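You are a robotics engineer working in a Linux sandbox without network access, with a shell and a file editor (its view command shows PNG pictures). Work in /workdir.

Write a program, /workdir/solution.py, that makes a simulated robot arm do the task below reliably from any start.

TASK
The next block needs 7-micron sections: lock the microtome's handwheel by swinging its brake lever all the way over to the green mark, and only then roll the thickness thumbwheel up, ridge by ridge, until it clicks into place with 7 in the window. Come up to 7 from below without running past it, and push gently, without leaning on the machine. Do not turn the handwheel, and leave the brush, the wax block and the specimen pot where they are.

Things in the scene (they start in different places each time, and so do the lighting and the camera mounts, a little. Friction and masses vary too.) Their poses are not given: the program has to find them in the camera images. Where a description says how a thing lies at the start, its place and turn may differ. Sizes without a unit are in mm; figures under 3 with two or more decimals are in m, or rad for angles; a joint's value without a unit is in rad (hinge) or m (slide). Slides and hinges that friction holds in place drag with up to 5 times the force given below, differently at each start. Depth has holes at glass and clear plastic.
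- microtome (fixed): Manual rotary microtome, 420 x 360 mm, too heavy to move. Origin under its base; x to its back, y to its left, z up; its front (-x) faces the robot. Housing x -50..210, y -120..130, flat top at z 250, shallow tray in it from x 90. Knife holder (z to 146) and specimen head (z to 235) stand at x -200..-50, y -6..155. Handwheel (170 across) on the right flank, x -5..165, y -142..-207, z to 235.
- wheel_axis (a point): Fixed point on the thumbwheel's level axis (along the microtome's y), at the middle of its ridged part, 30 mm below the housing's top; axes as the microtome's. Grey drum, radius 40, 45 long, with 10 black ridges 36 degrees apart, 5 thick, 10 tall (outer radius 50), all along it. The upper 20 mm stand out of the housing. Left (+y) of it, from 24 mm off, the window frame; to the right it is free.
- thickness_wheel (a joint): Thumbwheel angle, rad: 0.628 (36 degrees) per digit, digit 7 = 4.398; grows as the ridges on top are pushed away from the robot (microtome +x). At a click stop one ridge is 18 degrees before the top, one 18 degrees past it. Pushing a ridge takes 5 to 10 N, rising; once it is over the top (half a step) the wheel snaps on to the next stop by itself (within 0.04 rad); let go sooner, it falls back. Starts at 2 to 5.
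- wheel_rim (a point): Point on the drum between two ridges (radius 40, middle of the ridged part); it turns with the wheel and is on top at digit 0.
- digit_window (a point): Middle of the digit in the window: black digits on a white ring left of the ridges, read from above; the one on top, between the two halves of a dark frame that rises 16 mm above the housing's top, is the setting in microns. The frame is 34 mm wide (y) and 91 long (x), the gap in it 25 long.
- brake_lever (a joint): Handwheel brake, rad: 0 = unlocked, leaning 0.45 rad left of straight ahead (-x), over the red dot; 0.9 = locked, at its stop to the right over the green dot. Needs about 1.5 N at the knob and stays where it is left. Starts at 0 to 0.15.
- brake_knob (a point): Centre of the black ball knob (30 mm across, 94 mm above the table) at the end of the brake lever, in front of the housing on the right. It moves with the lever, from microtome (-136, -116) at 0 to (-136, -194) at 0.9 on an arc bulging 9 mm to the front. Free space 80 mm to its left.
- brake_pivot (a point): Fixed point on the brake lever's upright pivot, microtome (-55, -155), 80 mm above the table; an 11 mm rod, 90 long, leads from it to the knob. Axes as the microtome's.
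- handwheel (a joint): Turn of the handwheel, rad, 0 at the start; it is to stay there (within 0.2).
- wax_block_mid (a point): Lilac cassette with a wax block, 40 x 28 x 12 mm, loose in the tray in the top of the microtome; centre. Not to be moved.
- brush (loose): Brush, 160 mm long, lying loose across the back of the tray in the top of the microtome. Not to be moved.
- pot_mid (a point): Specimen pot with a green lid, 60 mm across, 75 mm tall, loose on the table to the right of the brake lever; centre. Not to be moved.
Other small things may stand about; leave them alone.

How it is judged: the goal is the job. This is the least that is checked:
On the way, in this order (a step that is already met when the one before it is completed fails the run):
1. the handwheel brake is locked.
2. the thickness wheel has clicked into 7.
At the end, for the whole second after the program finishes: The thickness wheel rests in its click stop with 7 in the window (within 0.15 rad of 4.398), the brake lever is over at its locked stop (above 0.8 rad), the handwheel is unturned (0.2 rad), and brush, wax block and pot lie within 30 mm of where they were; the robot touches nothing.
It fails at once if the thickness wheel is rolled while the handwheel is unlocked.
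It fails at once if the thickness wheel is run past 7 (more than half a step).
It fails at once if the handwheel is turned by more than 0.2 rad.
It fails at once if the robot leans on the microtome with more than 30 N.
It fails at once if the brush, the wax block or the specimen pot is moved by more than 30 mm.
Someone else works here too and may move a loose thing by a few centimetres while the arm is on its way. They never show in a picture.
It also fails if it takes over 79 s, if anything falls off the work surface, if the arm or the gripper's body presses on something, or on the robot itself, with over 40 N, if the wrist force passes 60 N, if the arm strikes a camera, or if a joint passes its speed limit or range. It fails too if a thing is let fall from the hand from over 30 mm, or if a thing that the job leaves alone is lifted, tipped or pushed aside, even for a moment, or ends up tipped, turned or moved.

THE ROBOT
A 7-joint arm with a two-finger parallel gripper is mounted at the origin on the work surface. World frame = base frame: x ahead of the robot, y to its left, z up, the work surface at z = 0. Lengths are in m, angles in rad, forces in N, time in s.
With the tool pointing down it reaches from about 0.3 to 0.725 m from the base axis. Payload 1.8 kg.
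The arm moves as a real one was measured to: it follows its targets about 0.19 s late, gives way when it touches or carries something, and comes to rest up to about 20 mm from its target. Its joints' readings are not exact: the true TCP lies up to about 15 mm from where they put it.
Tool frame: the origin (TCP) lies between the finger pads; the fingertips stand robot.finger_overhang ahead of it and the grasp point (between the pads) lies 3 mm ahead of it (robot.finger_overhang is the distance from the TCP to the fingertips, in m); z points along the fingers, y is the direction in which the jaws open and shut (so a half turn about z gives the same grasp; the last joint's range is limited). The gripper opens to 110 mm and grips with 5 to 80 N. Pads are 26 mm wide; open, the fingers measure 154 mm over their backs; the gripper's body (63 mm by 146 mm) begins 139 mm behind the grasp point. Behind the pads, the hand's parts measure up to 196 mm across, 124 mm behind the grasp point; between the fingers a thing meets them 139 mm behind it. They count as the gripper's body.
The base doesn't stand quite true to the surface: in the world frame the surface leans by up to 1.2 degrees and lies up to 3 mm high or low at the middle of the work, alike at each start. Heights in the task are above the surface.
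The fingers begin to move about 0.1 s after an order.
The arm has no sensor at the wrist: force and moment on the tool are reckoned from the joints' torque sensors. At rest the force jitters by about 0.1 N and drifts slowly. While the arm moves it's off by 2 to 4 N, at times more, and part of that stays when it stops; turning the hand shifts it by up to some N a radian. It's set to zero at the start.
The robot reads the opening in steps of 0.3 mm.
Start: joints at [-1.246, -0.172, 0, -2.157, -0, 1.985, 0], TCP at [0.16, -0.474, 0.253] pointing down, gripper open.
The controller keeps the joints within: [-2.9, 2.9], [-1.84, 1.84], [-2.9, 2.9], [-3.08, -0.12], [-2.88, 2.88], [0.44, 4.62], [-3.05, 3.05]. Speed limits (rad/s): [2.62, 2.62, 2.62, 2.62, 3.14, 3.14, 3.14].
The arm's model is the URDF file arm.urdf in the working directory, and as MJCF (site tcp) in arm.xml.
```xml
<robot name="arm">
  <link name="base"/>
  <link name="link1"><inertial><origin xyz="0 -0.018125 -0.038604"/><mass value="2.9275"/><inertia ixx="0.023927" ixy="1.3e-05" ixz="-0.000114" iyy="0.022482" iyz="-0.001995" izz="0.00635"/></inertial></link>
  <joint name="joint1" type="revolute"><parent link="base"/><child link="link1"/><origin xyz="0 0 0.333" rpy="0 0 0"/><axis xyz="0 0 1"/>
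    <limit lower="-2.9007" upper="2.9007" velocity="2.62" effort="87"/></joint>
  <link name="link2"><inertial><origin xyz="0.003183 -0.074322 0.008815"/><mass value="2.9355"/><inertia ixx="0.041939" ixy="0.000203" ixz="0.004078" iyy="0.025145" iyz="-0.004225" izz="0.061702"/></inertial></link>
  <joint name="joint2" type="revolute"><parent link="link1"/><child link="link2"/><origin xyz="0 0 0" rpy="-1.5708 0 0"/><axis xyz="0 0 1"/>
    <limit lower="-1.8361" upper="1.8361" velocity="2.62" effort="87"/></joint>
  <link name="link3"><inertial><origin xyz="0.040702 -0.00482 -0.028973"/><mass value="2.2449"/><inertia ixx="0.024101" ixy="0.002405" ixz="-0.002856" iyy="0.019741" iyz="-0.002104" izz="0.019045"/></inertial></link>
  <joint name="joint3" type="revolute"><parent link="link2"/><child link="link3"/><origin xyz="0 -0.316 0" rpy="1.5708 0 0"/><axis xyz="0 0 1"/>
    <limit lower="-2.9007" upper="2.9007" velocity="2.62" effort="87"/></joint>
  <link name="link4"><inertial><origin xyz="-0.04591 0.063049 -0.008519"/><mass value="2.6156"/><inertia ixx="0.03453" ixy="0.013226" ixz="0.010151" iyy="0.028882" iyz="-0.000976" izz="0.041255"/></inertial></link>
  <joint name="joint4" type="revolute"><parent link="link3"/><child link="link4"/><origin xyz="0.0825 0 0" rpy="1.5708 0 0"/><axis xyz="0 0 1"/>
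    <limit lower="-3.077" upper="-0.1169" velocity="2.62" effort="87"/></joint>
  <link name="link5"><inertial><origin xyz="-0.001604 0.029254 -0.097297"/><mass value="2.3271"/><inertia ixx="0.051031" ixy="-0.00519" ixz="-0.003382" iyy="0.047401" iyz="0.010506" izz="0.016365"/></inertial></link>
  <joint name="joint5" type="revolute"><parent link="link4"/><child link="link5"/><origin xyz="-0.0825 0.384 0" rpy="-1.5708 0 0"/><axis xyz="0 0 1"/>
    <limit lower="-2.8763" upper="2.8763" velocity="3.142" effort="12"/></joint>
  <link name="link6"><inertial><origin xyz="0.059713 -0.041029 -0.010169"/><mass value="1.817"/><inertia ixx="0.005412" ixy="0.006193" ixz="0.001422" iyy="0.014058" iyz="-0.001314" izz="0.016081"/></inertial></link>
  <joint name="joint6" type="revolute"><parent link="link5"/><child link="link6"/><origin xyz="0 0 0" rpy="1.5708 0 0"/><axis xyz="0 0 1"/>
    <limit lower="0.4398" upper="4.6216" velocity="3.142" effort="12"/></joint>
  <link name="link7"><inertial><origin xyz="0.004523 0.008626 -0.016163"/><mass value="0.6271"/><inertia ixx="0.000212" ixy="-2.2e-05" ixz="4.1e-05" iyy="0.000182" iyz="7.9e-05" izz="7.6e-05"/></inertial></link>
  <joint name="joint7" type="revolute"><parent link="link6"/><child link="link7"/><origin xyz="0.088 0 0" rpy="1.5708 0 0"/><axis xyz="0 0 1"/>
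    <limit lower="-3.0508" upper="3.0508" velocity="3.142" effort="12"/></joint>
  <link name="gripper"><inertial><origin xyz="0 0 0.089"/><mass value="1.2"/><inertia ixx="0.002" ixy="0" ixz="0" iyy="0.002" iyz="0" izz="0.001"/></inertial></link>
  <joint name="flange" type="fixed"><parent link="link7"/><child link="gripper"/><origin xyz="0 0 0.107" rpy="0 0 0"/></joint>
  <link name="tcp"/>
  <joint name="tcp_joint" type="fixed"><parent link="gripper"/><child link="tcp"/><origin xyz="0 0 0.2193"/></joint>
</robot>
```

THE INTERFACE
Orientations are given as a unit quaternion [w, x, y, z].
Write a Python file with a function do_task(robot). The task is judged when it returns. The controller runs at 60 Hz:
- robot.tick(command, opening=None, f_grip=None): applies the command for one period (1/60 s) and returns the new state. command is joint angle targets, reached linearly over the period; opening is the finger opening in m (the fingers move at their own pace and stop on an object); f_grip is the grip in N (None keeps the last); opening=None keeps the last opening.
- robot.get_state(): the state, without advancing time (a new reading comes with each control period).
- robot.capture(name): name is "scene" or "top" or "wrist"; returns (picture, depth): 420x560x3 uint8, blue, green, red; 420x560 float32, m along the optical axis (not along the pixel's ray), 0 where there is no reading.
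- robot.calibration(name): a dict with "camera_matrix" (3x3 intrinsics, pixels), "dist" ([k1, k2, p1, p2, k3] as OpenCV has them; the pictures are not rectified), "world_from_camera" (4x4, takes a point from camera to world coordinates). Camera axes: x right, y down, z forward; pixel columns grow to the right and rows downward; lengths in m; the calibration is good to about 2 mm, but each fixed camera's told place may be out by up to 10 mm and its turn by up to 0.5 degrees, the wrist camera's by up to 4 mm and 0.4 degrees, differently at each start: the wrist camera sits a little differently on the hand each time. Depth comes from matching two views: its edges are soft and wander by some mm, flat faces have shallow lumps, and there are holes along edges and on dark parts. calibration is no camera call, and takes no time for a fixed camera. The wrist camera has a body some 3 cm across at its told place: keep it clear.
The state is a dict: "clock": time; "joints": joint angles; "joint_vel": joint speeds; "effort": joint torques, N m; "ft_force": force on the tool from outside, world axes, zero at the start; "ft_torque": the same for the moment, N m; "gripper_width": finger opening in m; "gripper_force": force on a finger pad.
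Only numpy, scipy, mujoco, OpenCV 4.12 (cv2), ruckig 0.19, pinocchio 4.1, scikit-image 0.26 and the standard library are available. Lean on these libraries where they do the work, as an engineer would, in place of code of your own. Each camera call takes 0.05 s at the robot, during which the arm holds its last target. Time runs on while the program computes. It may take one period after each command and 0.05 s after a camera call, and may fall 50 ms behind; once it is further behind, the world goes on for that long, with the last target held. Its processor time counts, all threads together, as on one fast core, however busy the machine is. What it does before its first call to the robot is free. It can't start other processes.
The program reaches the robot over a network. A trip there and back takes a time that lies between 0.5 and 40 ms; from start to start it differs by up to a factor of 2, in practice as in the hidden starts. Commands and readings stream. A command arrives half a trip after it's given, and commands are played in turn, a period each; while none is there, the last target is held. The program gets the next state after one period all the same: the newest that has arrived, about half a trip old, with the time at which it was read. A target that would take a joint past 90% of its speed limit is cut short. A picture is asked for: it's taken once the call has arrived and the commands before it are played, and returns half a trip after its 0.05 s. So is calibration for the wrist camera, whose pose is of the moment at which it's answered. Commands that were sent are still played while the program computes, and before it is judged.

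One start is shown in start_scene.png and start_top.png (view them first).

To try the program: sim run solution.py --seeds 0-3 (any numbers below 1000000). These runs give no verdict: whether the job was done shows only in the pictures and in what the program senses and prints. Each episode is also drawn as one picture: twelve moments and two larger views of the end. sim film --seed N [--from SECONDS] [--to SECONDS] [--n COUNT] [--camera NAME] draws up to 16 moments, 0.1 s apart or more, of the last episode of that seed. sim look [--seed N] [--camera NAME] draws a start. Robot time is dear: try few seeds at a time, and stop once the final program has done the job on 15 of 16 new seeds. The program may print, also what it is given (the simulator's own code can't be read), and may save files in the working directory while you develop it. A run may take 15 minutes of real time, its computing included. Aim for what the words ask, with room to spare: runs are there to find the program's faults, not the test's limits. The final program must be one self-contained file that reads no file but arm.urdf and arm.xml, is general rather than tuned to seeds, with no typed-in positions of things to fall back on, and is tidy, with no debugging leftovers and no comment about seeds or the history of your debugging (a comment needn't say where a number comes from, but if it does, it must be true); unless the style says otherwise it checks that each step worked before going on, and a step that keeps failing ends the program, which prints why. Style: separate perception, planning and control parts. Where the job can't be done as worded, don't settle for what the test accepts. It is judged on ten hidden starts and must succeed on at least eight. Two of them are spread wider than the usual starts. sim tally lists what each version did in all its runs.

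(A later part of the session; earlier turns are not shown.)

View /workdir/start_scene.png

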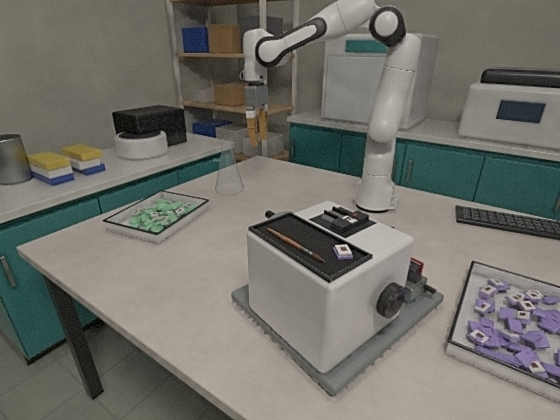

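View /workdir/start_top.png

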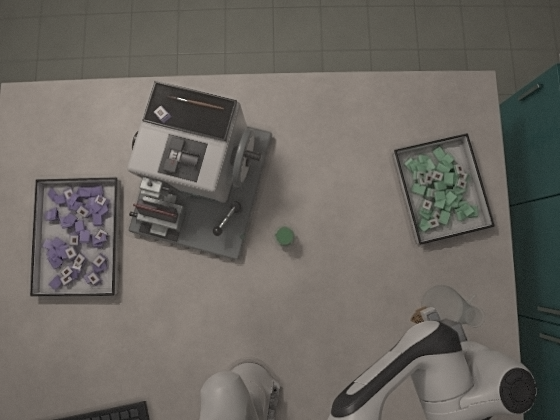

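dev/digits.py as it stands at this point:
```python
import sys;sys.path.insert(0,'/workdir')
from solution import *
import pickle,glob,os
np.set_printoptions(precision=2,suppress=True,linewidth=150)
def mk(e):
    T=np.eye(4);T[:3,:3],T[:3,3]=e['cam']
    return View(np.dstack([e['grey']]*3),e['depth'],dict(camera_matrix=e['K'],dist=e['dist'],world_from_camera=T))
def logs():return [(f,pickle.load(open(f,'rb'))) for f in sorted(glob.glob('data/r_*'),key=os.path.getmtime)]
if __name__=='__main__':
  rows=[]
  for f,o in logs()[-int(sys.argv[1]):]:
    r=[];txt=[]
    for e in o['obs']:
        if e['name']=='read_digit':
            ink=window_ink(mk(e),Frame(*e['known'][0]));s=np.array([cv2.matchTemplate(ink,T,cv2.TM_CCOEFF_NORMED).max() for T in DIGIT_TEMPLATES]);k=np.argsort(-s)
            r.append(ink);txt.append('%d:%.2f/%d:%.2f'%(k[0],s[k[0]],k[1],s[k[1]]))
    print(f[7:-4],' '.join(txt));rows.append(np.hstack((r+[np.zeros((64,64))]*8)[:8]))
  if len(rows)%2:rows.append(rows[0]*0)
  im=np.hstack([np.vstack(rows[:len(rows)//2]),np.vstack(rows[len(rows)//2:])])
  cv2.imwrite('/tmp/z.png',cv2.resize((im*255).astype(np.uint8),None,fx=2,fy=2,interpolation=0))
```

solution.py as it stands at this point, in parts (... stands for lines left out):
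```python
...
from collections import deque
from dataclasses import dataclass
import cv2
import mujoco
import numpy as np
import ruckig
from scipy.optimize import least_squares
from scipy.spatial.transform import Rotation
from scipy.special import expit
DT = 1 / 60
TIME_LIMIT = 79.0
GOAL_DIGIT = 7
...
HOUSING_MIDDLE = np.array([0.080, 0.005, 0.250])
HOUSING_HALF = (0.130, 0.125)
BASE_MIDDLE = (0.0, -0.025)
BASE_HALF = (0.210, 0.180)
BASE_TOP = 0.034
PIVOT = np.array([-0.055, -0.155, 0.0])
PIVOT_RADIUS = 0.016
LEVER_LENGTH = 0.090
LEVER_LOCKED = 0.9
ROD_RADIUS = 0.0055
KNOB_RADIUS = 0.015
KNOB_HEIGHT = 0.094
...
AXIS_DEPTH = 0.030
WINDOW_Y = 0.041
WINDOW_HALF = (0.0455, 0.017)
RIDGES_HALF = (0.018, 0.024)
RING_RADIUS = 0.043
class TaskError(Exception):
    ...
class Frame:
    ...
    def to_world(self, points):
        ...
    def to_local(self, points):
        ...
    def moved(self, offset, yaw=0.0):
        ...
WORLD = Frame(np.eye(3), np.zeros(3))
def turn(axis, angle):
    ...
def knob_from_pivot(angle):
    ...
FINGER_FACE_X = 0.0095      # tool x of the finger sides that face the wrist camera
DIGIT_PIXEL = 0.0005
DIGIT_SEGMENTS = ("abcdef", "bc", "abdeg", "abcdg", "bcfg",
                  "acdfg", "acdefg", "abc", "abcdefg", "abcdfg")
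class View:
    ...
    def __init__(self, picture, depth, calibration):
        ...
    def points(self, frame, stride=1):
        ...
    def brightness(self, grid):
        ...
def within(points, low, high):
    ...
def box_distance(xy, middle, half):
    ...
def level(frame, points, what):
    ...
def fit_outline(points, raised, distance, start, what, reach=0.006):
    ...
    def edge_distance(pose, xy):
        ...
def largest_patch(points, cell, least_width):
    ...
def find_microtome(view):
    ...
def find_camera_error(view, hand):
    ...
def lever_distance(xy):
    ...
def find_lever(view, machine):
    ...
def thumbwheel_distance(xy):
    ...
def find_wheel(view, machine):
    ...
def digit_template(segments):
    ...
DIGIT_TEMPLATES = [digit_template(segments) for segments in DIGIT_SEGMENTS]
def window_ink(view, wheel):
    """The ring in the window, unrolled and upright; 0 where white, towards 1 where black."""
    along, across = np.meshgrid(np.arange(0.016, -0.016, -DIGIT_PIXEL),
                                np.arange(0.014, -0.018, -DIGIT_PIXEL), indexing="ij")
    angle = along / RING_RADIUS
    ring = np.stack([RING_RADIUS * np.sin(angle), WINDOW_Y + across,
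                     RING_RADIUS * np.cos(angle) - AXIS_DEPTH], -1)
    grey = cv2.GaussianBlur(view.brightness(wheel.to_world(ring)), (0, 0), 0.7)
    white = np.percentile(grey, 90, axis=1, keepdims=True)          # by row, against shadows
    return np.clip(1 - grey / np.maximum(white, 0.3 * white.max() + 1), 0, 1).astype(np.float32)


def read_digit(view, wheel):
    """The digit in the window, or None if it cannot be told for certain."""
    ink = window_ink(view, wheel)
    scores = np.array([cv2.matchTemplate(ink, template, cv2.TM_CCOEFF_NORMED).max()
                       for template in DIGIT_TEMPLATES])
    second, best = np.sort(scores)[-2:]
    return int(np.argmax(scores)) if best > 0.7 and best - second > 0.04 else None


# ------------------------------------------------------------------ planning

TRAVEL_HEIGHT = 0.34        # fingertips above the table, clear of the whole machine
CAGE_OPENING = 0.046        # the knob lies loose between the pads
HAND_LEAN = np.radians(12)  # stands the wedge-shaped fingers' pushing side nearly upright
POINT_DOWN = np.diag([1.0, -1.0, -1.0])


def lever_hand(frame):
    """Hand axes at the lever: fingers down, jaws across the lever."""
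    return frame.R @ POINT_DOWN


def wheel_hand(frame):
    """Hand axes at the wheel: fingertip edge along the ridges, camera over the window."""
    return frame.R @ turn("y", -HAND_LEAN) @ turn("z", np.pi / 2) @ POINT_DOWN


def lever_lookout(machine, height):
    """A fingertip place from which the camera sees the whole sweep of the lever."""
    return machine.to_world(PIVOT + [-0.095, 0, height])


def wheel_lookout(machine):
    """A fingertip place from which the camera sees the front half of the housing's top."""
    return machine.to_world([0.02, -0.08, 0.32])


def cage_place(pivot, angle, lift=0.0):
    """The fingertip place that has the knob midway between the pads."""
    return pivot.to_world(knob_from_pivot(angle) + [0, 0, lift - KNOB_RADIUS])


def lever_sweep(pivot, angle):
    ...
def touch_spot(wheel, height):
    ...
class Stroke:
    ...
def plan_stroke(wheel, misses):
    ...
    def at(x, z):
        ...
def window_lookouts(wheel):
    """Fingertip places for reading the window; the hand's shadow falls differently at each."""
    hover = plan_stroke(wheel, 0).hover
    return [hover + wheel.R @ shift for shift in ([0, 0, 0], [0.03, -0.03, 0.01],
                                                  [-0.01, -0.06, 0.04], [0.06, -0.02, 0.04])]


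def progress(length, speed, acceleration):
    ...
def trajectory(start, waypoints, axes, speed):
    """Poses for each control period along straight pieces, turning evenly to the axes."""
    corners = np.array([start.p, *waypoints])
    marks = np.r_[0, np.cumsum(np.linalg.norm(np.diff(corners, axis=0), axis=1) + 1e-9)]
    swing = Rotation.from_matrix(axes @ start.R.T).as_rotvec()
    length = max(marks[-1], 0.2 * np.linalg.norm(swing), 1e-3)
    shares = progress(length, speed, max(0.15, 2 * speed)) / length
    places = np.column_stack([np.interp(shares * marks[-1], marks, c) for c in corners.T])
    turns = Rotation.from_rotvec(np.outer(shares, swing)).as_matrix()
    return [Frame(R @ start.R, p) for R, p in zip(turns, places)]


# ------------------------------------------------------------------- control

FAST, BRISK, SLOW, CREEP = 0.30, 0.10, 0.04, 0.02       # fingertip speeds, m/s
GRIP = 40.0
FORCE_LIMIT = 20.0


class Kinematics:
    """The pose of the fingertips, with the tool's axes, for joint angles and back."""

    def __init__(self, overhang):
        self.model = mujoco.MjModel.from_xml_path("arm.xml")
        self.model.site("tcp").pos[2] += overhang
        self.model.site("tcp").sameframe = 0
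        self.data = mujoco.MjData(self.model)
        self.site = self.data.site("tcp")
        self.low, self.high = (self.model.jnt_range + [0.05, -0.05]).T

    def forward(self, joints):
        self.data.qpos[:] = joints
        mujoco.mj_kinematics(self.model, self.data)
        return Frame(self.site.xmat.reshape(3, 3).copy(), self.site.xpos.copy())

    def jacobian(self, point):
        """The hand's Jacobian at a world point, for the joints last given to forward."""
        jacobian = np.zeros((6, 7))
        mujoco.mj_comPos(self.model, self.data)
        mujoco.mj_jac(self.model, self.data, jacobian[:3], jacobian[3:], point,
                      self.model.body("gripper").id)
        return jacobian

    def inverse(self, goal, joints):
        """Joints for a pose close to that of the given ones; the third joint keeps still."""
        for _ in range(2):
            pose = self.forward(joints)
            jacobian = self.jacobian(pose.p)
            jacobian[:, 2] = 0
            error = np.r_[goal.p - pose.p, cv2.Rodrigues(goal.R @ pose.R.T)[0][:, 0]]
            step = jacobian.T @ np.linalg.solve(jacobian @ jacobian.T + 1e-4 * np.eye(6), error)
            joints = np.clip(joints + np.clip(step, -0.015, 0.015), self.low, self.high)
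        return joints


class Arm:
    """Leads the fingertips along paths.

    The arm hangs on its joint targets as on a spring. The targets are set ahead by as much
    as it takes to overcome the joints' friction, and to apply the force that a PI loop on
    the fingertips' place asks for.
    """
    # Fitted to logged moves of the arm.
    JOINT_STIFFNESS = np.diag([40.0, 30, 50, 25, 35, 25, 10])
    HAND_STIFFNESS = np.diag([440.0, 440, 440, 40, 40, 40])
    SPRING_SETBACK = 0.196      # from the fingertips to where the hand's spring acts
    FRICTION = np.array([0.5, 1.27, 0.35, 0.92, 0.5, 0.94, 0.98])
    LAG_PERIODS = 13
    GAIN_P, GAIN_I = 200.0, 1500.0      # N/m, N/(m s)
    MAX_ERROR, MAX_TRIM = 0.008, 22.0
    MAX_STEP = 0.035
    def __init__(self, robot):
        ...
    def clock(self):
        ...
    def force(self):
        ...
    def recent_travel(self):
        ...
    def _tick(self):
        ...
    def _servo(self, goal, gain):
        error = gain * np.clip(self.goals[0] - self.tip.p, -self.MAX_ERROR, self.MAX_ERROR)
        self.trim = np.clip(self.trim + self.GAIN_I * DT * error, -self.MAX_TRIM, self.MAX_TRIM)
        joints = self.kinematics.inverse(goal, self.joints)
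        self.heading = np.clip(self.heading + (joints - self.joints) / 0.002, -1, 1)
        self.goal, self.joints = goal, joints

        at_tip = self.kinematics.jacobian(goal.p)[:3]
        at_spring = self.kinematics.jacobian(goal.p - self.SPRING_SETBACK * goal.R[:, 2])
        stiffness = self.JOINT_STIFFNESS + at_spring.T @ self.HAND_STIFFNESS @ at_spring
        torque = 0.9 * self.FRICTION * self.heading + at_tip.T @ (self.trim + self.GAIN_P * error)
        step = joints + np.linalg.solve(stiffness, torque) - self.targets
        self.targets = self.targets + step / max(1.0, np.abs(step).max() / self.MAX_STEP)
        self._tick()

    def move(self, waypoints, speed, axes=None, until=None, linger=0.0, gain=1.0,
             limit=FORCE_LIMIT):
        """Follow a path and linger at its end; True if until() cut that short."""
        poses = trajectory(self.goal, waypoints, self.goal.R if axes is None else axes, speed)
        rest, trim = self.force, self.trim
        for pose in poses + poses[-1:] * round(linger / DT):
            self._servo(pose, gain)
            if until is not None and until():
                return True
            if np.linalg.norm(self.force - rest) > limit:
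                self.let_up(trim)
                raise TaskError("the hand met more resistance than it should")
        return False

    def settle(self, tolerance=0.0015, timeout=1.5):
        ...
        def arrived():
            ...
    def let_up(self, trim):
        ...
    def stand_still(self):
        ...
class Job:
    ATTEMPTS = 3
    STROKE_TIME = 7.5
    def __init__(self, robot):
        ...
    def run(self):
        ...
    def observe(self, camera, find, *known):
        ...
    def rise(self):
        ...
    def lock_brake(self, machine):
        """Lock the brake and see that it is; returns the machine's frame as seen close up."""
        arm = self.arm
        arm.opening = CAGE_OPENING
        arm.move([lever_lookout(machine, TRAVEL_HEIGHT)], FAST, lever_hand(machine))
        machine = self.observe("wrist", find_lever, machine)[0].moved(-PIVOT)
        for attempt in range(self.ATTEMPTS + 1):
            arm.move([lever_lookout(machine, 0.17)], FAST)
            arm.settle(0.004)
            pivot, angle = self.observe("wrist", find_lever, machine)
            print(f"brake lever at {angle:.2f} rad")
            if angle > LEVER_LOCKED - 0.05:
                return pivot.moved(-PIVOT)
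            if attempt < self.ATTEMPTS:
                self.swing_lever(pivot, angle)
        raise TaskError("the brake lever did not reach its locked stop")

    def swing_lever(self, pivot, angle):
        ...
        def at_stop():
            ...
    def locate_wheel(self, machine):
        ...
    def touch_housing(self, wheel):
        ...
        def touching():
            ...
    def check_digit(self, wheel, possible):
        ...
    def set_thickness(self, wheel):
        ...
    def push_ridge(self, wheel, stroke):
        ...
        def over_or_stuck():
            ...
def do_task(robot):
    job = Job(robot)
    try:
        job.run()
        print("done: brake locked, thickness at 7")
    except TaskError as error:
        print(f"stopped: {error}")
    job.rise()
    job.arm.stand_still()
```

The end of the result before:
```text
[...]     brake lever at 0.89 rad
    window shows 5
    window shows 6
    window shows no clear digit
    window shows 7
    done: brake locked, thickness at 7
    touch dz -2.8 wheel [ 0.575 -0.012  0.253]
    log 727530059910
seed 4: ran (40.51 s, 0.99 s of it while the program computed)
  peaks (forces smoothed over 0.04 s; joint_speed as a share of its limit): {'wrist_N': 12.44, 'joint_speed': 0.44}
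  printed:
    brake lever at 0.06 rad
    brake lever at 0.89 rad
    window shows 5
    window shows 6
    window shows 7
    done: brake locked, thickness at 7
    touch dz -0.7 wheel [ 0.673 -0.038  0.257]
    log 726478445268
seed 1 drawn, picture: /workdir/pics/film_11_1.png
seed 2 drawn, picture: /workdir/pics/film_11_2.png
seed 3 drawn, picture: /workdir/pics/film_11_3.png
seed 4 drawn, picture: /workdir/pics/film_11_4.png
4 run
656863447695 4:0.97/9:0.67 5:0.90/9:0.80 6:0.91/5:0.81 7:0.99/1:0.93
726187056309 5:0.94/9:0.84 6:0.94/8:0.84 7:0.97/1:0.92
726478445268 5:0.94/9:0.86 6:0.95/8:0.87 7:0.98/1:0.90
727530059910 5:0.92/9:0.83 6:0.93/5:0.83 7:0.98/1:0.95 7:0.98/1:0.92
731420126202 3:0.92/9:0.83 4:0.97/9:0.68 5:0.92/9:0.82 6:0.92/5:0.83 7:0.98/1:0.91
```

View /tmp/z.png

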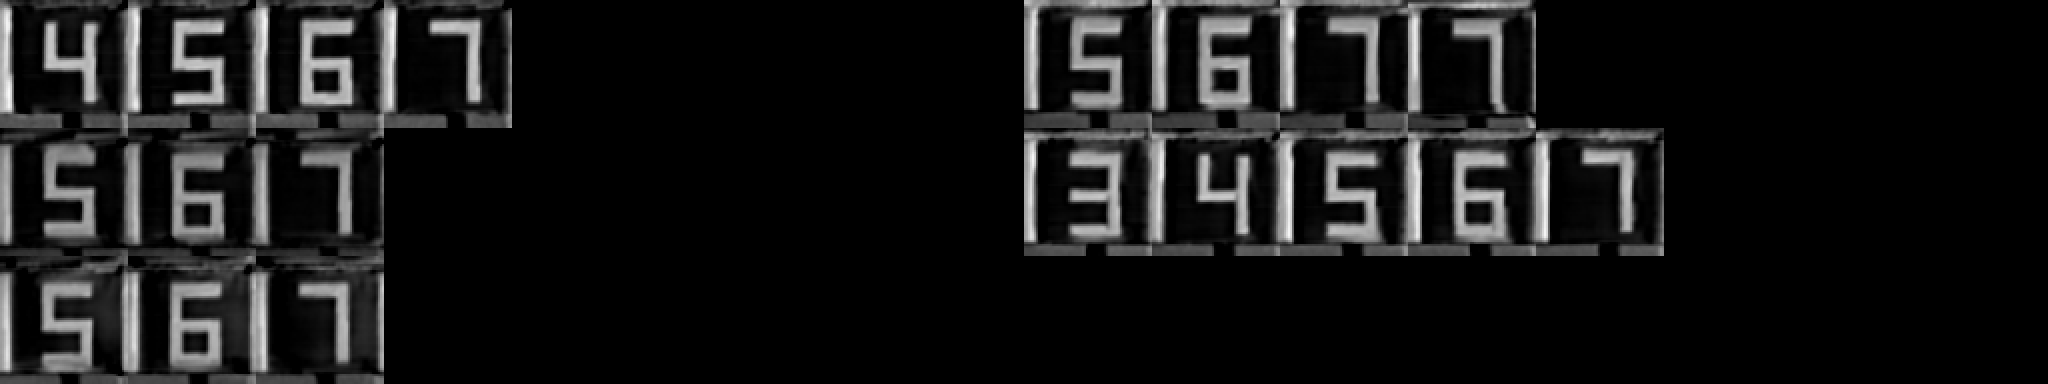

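```bash
cd /workdir; cat > dev/chk.py <<'E'
import sys;sys.path.insert(0,'/workdir/dev')
from digits import *
np.set_printoptions(precision=3,suppress=True,linewidth=170)
ims=[]
for f,o in logs():
    ob=o['obs'];v=mk(ob[0]);m=find_microtome(v);P=within(v.points(m),(-.3,-.5,.055),(.05,-.235,.09))
    locs=[]
    for e in ob:
        if e['name']=='read_digit':
            ink=window_ink(mk(e),Frame(*e['known'][0]));S=np.array([cv2.matchTemplate(ink,T,cv2.TM_CCOEFF_NORMED) for T in DIGIT_TEMPLATES]);locs.append(tuple(map(int,np.unravel_index(S.argmax(),S.shape)[1:])))
    print(f[7:-4],m.p,round(np.degrees(np.arctan2(m.R[1,0],m.R[0,0]))),'pot',np.median(P,0),S.shape,locs)
    lv=[e for e in ob if e['name']=='find_lever'];ims.append(cv2.resize(np.vstack([lv[1]['grey'],lv[-1]['grey']]),None,fx=.7,fy=.7))
cv2.imwrite('/tmp/z.png',np.hstack(ims[-5:]))
# reach
K=Kinematics(.022)
for x in(.48,.52,.70,.75):
  for y in(-.15,.15):
    for yw in(-40,0,40):
        m=WORLD.moved([x,y,0],np.radians(yw));pv=m.moved(PIVOT);w=m.moved([.025,-.034,.25])
        q=np.array([-1.246,-.172,0,-2.157,0,1.985,0]);g=K.forward(q);err=0;Q=[q]
        for wp,R in[([g.p+[0,0,.11]],g.R),([lever_lookout(m,.34)],lever_hand(m)),([cage_place(pv,0)],lever_hand(m)),(lever_sweep(pv,0),lever_hand(m)),([lever_lookout(m,.34)],lever_hand(m)),([wheel_lookout(m)],wheel_hand(m)),(plan_stroke(w,0).push,wheel_hand(w)),(window_lookouts(w),wheel_hand(w))]:
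            for g in trajectory(g,wp,R,FAST):
                q=K.inverse(g,q);err=max(err,np.linalg.norm(K.forward(q).p-g.p));Q.append(q)
        Q=np.array(Q);print(x,y,yw,'err mm %.1f'%(err*1e3),'v %.2f'%(abs(np.diff(Q,axis=0)).max()*60),'margin',np.minimum(Q-K.low,K.high-Q).min(0)[[3,5,6]],'r knob %.2f'%np.hypot(*cage_place(pv,.9)[:2]),'%.2f'%np.hypot(*cage_place(pv,0)[:2]))
E
python3 dev/chk.py
```

View /tmp/z.png

```text
656863447695 [ 0.569 -0.026  0.007] 6 pot [-0.117 -0.357  0.069] (10, 25, 34) [(12, 20), (12, 20), (12, 20), (10, 20)]
726187056309 [0.655 0.034 0.003] -17 pot [-0.172 -0.317  0.066] (10, 25, 34) [(13, 19), (15, 19), (12, 20)]
726478445268 [ 0.653  0.015 -0.   ] -8 pot [-0.129 -0.36   0.072] (10, 25, 34) [(15, 18), (15, 18), (13, 18)]
727530059910 [0.54  0.02  0.006] 26 pot [-0.161 -0.328  0.077] (10, 25, 34) [(12, 21), (12, 21), (10, 21), (11, 19)]
731420126202 [0.597 0.009 0.011] 9 pot [-0.158 -0.331  0.069] (10, 25, 34) [(14, 20), (14, 20), (14, 20), (14, 20), (11, 20)]
0.48 -0.15 -40 err mm 0.0 v 1.42 margin [0.107 1.115 1.692] r knob 0.33 0.34
0.48 -0.15 0 err mm 0.0 v 1.35 margin [0.45  1.215 0.835] r knob 0.49 0.43
0.48 -0.15 40 err mm 0.0 v 1.36 margin [0.86  1.168 0.157] r knob 0.63 0.56
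0.48 0.15 -40 err mm 51.1 v 1.58 margin [0.    0.989 1.844] r knob 0.27 0.34
0.48 0.15 0 err mm 0.0 v 1.40 margin [0.15  1.108 1.569] r knob 0.35 0.35
0.48 0.15 40 err mm 0.0 v 1.35 margin [0.501 1.2   0.736] r knob 0.51 0.45
0.52 -0.15 -40 err mm 0.0 v 1.43 margin [0.203 1.154 1.737] r knob 0.36 0.37
0.52 -0.15 0 err mm 0.0 v 1.36 margin [0.553 1.215 0.879] r knob 0.52 0.47
0.52 -0.15 40 err mm 0.0 v 1.37 margin [0.87  1.129 0.196] r knob 0.66 0.59
0.52 0.15 -40 err mm 0.0 v 1.56 margin [0.032 1.039 1.892] r knob 0.30 0.37
0.52 0.15 0 err mm 0.0 v 1.41 margin [0.267 1.142 1.557] r knob 0.39 0.39
0.52 0.15 40 err mm 0.0 v 1.36 margin [0.632 1.207 0.732] r knob 0.55 0.49
0.7 -0.15 -40 err mm 0.0 v 1.47 margin [0.706 1.215 1.862] r knob 0.52 0.54
0.7 -0.15 0 err mm 0.2 v 1.80 margin [0.779 1.121 1.031] r knob 0.66 0.62
0.7 -0.15 40 err mm 334.0 v 1.80 margin [0.    0.365 0.377] r knob 0.82 0.75
0.7 0.15 -40 err mm 0.0 v 1.53 margin [0.562 1.168 2.025] r knob 0.48 0.54
0.7 0.15 0 err mm 0.0 v 1.43 margin [0.857 1.2   1.519] r knob 0.57 0.56
0.7 0.15 40 err mm 15.8 v 1.80 margin [0.532 0.985 0.748] r knob 0.73 0.67
0.75 -0.15 -40 err mm 0.0 v 1.58 margin [0.661 1.187 1.873] r knob 0.56 0.59
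0.75 -0.15 0 err mm 144.1 v 1.80 margin [0.296 0.911 1.067] r knob 0.70 0.67
0.75 -0.15 40 err mm 196.0 v 1.80 margin [0.297 0.567 0.435] r knob 0.86 0.79
0.75 0.15 -40 err mm 0.0 v 1.54 margin [0.729 1.181 2.048] r knob 0.53 0.59
0.75 0.15 0 err mm 13.9 v 1.80 margin [0.297 1.05  1.512] r knob 0.62 0.61
0.75 0.15 40 err mm 457.3 v 1.80 margin [0.    0.327 0.779] r knob 0.78 0.72
```

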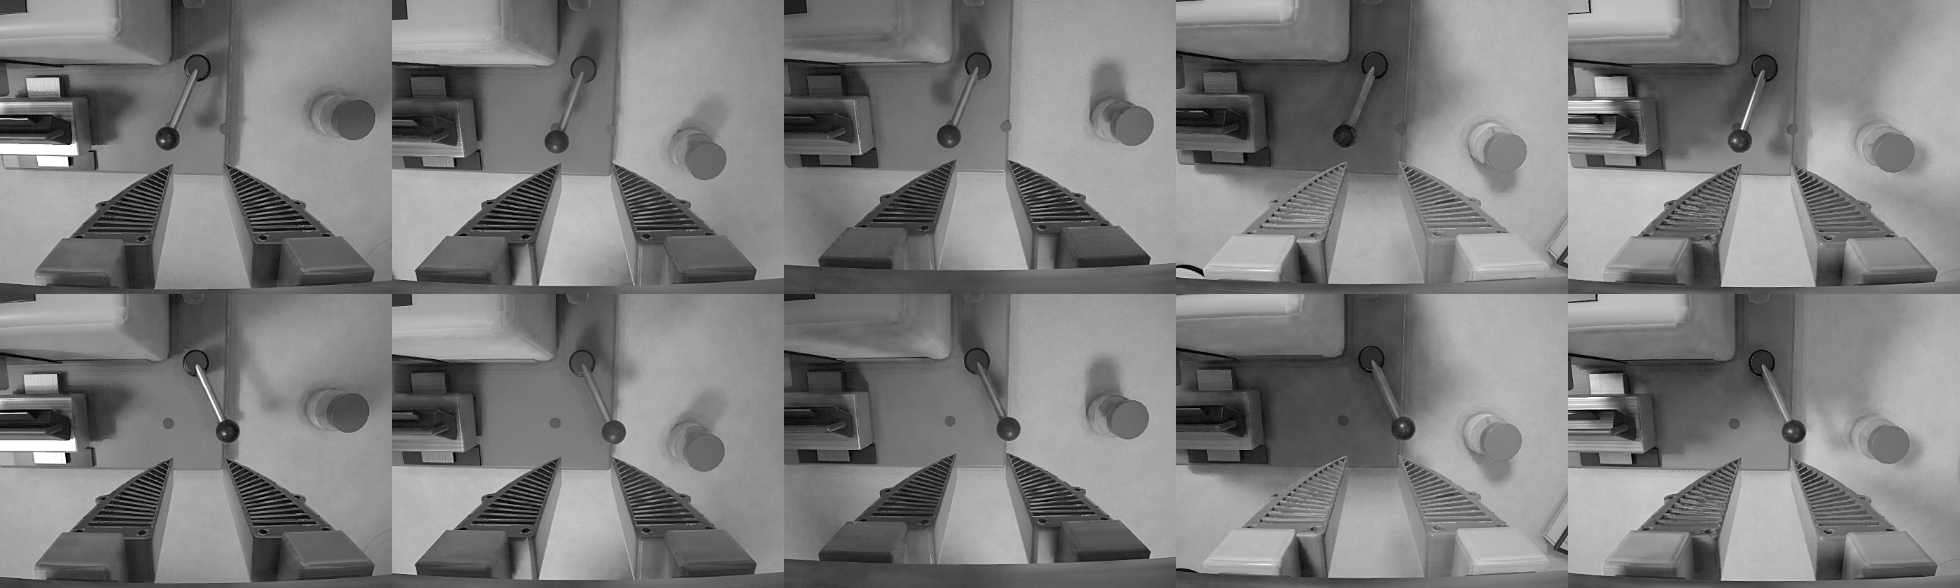

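```bash
cd /workdir; python3 - <<'E'
s=open('solution.py').read()
def rep(a,b):
    global s
    assert a in s,a
    s=s.replace(a,b)
rep('''np.arange(0.016, -0.016, -DIGIT_PIXEL),
                                np.arange(0.014, -0.018, -DIGIT_PIXEL)''','''np.arange(0.014, -0.014, -DIGIT_PIXEL),
                                np.arange(0.008, -0.015, -DIGIT_PIXEL)''')
a=s.index('def read_digit');b=s.index('# ------------------------------------------------------------------ planning')
s=s[:a]+'''def digit_scores(ink):
    """How well each digit matches, all compared at the place of the best match."""
    matches = np.array([cv2.matchTemplate(ink, template, cv2.TM_CCOEFF_NORMED)
                        for template in DIGIT_TEMPLATES])
    _, row, col = np.unravel_index(np.argmax(matches), matches.shape)
    return matches[:, row, col]


def read_digit(view, wheel):
    """The digit that stands in the middle of the window, or None if that is in doubt."""
    scores = digit_scores(window_ink(view, wheel))
    second, best = np.sort(scores)[-2:]
    return int(np.argmax(scores)) if best > 0.75 and best - second > 0.04 else None


'''+s[b:]
rep('''def lever_hand(frame):
    """Hand axes at the lever: fingers down, jaws across the lever."""
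    return frame.R @ POINT_DOWN
''','''def lever_hand(pivot):
    """Hand axes at the lever: jaws across it, fingers down, or slanting if it is far away."""
    lean = np.interp(np.hypot(*pivot.p[:2]), (0.66, 0.76), (0.0, np.radians(20)))
    return pivot.R @ turn("y", -lean) @ POINT_DOWN
''')
rep('''def lever_lookout(machine, height):
    """A fingertip place from which the camera sees the whole sweep of the lever."""
    return machine.to_world(PIVOT + [-0.095, 0, height])
''','''def lever_lookout(pivot, height):
    """A fingertip place from which the camera sees the whole sweep of the lever."""
    return pivot.to_world([-0.10, 0, height])
''')
rep('''    return pivot.to_world(knob_from_pivot(angle) + [0, 0, lift - KNOB_RADIUS])
''','''    knob = pivot.to_world(knob_from_pivot(angle))
    return knob + (KNOB_RADIUS - lift) * lever_hand(pivot)[:, 2]
''')
rep('''        arm.move([lever_lookout(machine, TRAVEL_HEIGHT)], FAST, lever_hand(machine))
        machine = self.observe("wrist", find_lever, machine)[0].moved(-PIVOT)
        for attempt in range(self.ATTEMPTS + 1):
            arm.move([lever_lookout(machine, 0.17)], FAST)
            arm.settle(0.004)
            pivot, angle = self.observe("wrist", find_lever, machine)
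''','''        pivot = machine.moved(PIVOT)
        arm.move([lever_lookout(pivot, TRAVEL_HEIGHT)], FAST, lever_hand(pivot))
        pivot, _ = self.observe("wrist", find_lever, machine)
        for attempt in range(self.ATTEMPTS + 1):
            arm.move([lever_lookout(pivot, 0.17)], FAST, lever_hand(pivot))
            arm.settle(0.004)
            pivot, angle = self.observe("wrist", find_lever, pivot.moved(-PIVOT))
''')
rep('''        joints = self.kinematics.inverse(goal, self.joints)
''','''        joints = self.kinematics.inverse(goal, self.joints)
        if np.linalg.norm(self.kinematics.forward(joints).p - goal.p) > 0.005:
            raise TaskError("the next place is out of the arm's reach")
''')
rep('''    job = Job(robot)
    try:
        job.run()
        print("done: brake locked, thickness at 7")
    except TaskError as error:
        print(f"stopped: {error}")
    job.rise()
    job.arm.stand_still()
''','''    job = Job(robot)
    try:
        job.run()
        print(f"done: brake locked, thickness at {GOAL_DIGIT}")
    except TaskError as error:
        print(f"stopped: {error}")
    try:
        job.rise()
    except TaskError as error:
        print(f"could not lift the hand further: {error}")
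    job.arm.stand_still()
''')
rep("    # Fitted to logged moves of the arm.\n","    # An approximate model of the arm's springs and of its joints' friction (N m).\n")
open('solution.py','w').write(s)
s=open('dev/digits.py').read()
s=s.replace("np.array([cv2.matchTemplate(ink,T,cv2.TM_CCOEFF_NORMED).max() for T in DIGIT_TEMPLATES])","digit_scores(ink)").replace("np.zeros((64,64))","r[0]*0")
open('dev/digits.py','w').write(s)
s=open('dev/chk.py').read()
s=s.replace("lever_lookout(m,","lever_lookout(pv,").replace("lever_hand(m)","lever_hand(pv)").replace("(.48,.52,.70,.75)","(.5,.66,.70,.73)").replace("(-.15,.15)","(-.08,.08)").replace("(-40,0,40)","(-37,0,25,37)").replace("in logs():","in logs()[-1:]:")
open('dev/chk.py','w').write(s)
E
python3 dev/digits.py 5; python3 dev/chk.py; for s in 20 21 22 23 24 25 26 27 28 29 30 31; do sim look --seed $s --camera top; done | awk '{print $2}' > /tmp/l; python3 -c "
import cv2
I=[cv2.imread(l.strip())[40:330,90:450] for l in open('/tmp/l')]
cv2.imwrite('/tmp/z.png',cv2.vconcat([cv2.hconcat(I[i:i+4]) for i in(0,4,8)]))"
```

View /tmp/z.png

```text
656863447695 4:0.98/9:0.67 5:0.90/9:0.80 6:0.91/5:0.81 7:0.99/1:0.75
726187056309 5:0.94/9:0.84 6:0.93/8:0.83 7:0.97/1:0.78
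726478445268 5:0.94/9:0.86 6:0.95/8:0.87 7:0.98/1:0.78
727530059910 5:0.92/9:0.83 6:0.93/5:0.83 7:0.98/1:0.74 7:0.98/1:0.73
731420126202 3:0.92/9:0.83 4:0.97/9:0.68 5:0.92/9:0.82 6:0.92/5:0.83 7:0.98/1:0.73
731420126202 [0.597 0.009 0.011] 9 pot [-0.158 -0.331  0.069] (10, 17, 16) [(10, 8), (10, 8), (10, 8), (10, 8), (7, 8)]
0.5 -0.08 -37 err mm 0.0 v 1.45 margin [0.076 1.097 1.818] r knob 0.31 0.33
0.5 -0.08 0 err mm 0.0 v 1.35 margin [0.383 1.204 0.999] r knob 0.46 0.41
0.5 -0.08 25 err mm 0.0 v 1.34 margin [0.629 1.215 0.533] r knob 0.56 0.49
0.5 -0.08 37 err mm 0.0 v 1.35 margin [0.754 1.196 0.334] r knob 0.60 0.53
0.5 0.08 -37 err mm 25.7 v 1.54 margin [0.    1.034 2.143] r knob 0.27 0.33
0.5 0.08 0 err mm 0.0 v 1.38 margin [0.23  1.147 1.384] r knob 0.38 0.37
0.5 0.08 25 err mm 0.0 v 1.35 margin [0.446 1.202 0.865] r knob 0.48 0.43
0.5 0.08 37 err mm 0.0 v 1.34 margin [0.565 1.211 0.642] r knob 0.53 0.47
0.66 -0.08 -37 err mm 0.0 v 1.47 margin [0.522 1.203 1.905] r knob 0.46 0.49
0.66 -0.08 0 err mm 0.0 v 1.40 margin [0.87  1.195 1.113] r knob 0.59 0.56
0.66 -0.08 25 err mm 0.0 v 1.75 margin [0.87  1.215 0.651] r knob 0.70 0.64
0.66 -0.08 37 err mm 2.0 v 1.80 margin [0.87  1.215 0.454] r knob 0.74 0.67
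0.66 0.08 -37 err mm 0.0 v 1.51 margin [0.43  1.168 2.179] r knob 0.43 0.49
0.66 0.08 0 err mm 0.0 v 1.42 margin [0.734 1.209 1.397] r knob 0.54 0.53
0.66 0.08 25 err mm 0.0 v 1.50 margin [0.87  1.215 0.898] r knob 0.64 0.59
0.66 0.08 37 err mm 0.0 v 1.72 margin [0.87  1.215 0.682] r knob 0.69 0.63
0.7 -0.08 -37 err mm 0.0 v 1.48 margin [0.647 1.21  1.914] r knob 0.50 0.53
0.7 -0.08 0 err mm 0.0 v 1.54 margin [0.87  1.215 1.135] r knob 0.63 0.60
0.7 -0.08 25 err mm 11.8 v 1.80 margin [0.658 1.163 0.68 ] r knob 0.73 0.67
0.7 -0.08 37 err mm 29.9 v 1.80 margin [0.352 1.002 0.492] r knob 0.78 0.71
0.7 0.08 -37 err mm 0.0 v 1.51 margin [0.558 1.183 2.167] r knob 0.47 0.53
0.7 0.08 0 err mm 0.0 v 1.42 margin [0.87  1.199 1.399] r knob 0.58 0.57
0.7 0.08 25 err mm 0.8 v 1.80 margin [0.822 1.215 0.908] r knob 0.68 0.63
0.7 0.08 37 err mm 10.6 v 1.80 margin [0.674 1.172 0.697] r knob 0.73 0.67
0.73 -0.08 -37 err mm 0.0 v 1.48 margin [0.746 1.211 1.919] r knob 0.53 0.56
0.73 -0.08 0 err mm 0.8 v 1.80 margin [0.627 1.192 1.15 ] r knob 0.66 0.63
0.73 -0.08 25 err mm 252.4 v 1.80 margin [0.283 0.966 0.706] r knob 0.76 0.70
0.73 -0.08 37 err mm 295.1 v 1.80 margin [0.    0.434 0.522] r knob 0.81 0.74
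0.73 0.08 -37 err mm 0.0 v 1.52 margin [0.657 1.192 2.157] r knob 0.50 0.56
0.73 0.08 0 err mm 0.0 v 1.41 margin [0.789 1.215 1.401] r knob 0.61 0.60
0.73 0.08 25 err mm 16.8 v 1.80 margin [0.302 1.029 0.917] r knob 0.71 0.66
0.73 0.08 37 err mm 237.3 v 1.80 margin [0.299 0.971 0.714] r knob 0.76 0.70
```

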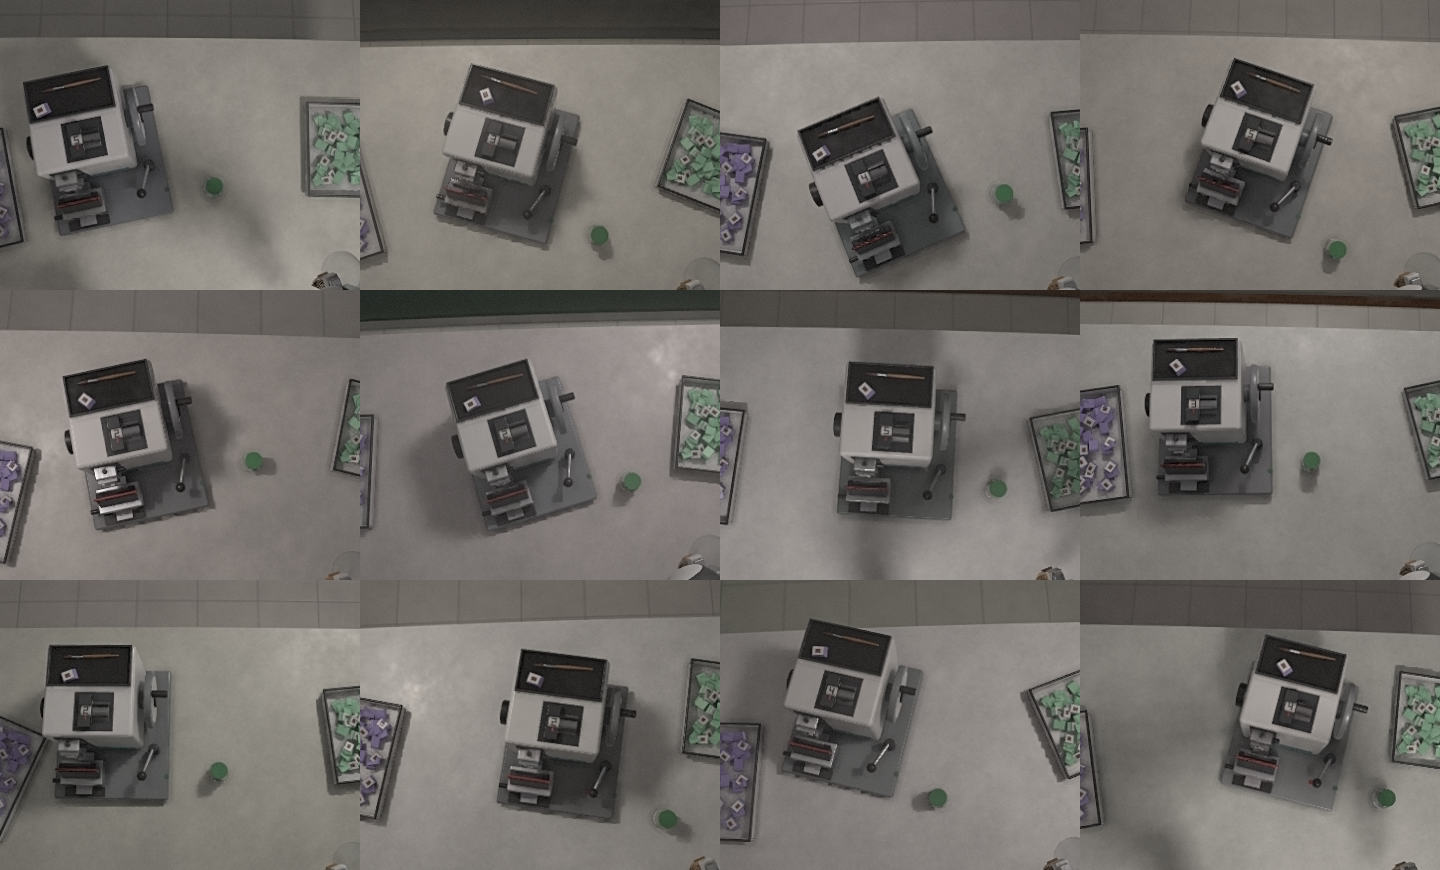

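```bash
cd /workdir; python3 - <<'E'
s=open('solution.py').read()
def rep(a,b):
    global s
    assert a in s,a
    s=s.replace(a,b)
rep('''        if np.linalg.norm(self.kinematics.forward(joints).p - goal.p) > 0.005:
            raise TaskError("the next place is out of the arm's reach")
''','''        self.kinematics.forward(joints)
''')
rep('''    def move(self, waypoints''','''    def _step_to(self, goal, gain):
        """One period's step, drawn out where the joints would have to turn too fast."""
        for _ in range(10):
            self._servo(goal, gain)
            if np.linalg.norm(self.kinematics.forward(self.joints).p - goal.p) < 0.002:
                return
        raise TaskError("the next place is out of the arm's reach")

    def move(self, waypoints''')
rep("            self._servo(pose, gain)\n","            self._step_to(pose, gain)\n")
rep('''        self.kinematics.forward(joints)
''','')
rep('''    def jacobian(self, point):
        """The hand's Jacobian at a world point, for the joints last given to forward."""
        jacobian = np.zeros((6, 7))
''','''    def jacobian(self, joints, setback=0.0):
        """The hand's Jacobian at a point that far behind the fingertips."""
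        pose = self.forward(joints)
        point = pose.to_world([0, 0, -setback])
        jacobian = np.zeros((6, 7))
''')
rep("self.jacobian(pose.p)","self.jacobian(joints)")
rep("self.kinematics.jacobian(goal.p)[:3]","self.kinematics.jacobian(joints)[:3]")
rep("self.kinematics.jacobian(goal.p - self.SPRING_SETBACK * goal.R[:, 2])","self.kinematics.jacobian(joints, self.SPRING_SETBACK)")
rep('''        pose = self.forward(joints)
        point = pose.to_world([0, 0, -setback])''','''        point = self.forward(joints).to_world([0, 0, -setback])''')
rep("[0.02, -0.08, 0.32]","[-0.01, -0.07, 0.315]")
rep('''([0, 0, 0], [0.03, -0.03, 0.01],
                                                  [-0.01, -0.06, 0.04], [0.06, -0.02, 0.04])''','''([0, 0, 0], [0.025, -0.03, 0.005],
                                                  [-0.01, -0.06, 0.03], [-0.03, -0.01, 0.04])''')
rep("(0.66, 0.76), (0.0, np.radians(20))","(0.64, 0.74), (0.0, np.radians(20))")
open('solution.py','w').write(s)
s=open('dev/chk.py').read()
s=s.replace("q=K.inverse(g,q);err=","""
                for _ in range(10):
                    q=K.inverse(g,q);Q.append(q)
                    if np.linalg.norm(K.forward(q).p-g.p)<.002:break
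                err=""")
open('dev/chk.py','w').write(s)
E
python3 dev/chk.py | awk '$6>2'
(sed 's/(0.64, 0.74), (0.0/(0.1, 0.2), (0.0/' solution.py; cat dev/tail.py) > dev/lean.py; sim run dev/lean.py --seeds 30; sim film --seed 30 --from 5 --to 16 --n 12 --camera wrist
```

```text
731420126202 [0.597 0.009 0.011] 9 pot [-0.158 -0.331  0.069] (10, 17, 16) [(10, 8), (10, 8), (10, 8), (10, 8), (7, 8)]
0.5 0.08 -37 err mm 25.7 v 1.48 margin [0.    1.034 2.143] r knob 0.27 0.33
0.73 -0.08 37 err mm 15.6 v 1.80 margin [0.3   0.978 0.508] r knob 0.81 0.74
seed 30: ran (46.23 s, 0.88 s of it while the program computed)
  peaks (forces smoothed over 0.04 s; joint_speed as a share of its limit): {'wrist_N': 15.11, 'joint_speed': 0.46}
  printed:
    brake lever at 0.07 rad
    brake lever at 0.91 rad
    window shows 4
    window shows 5
    window shows 6
    window shows 7
    done: brake locked, thickness at 7
    touch dz 0.5 wheel [0.691 0.04  0.258]
    log 896968013371
seed 30 drawn, picture: /workdir/pics/film_12_30.png
1 run
picture: /workdir/pics/part_0_30.png
```

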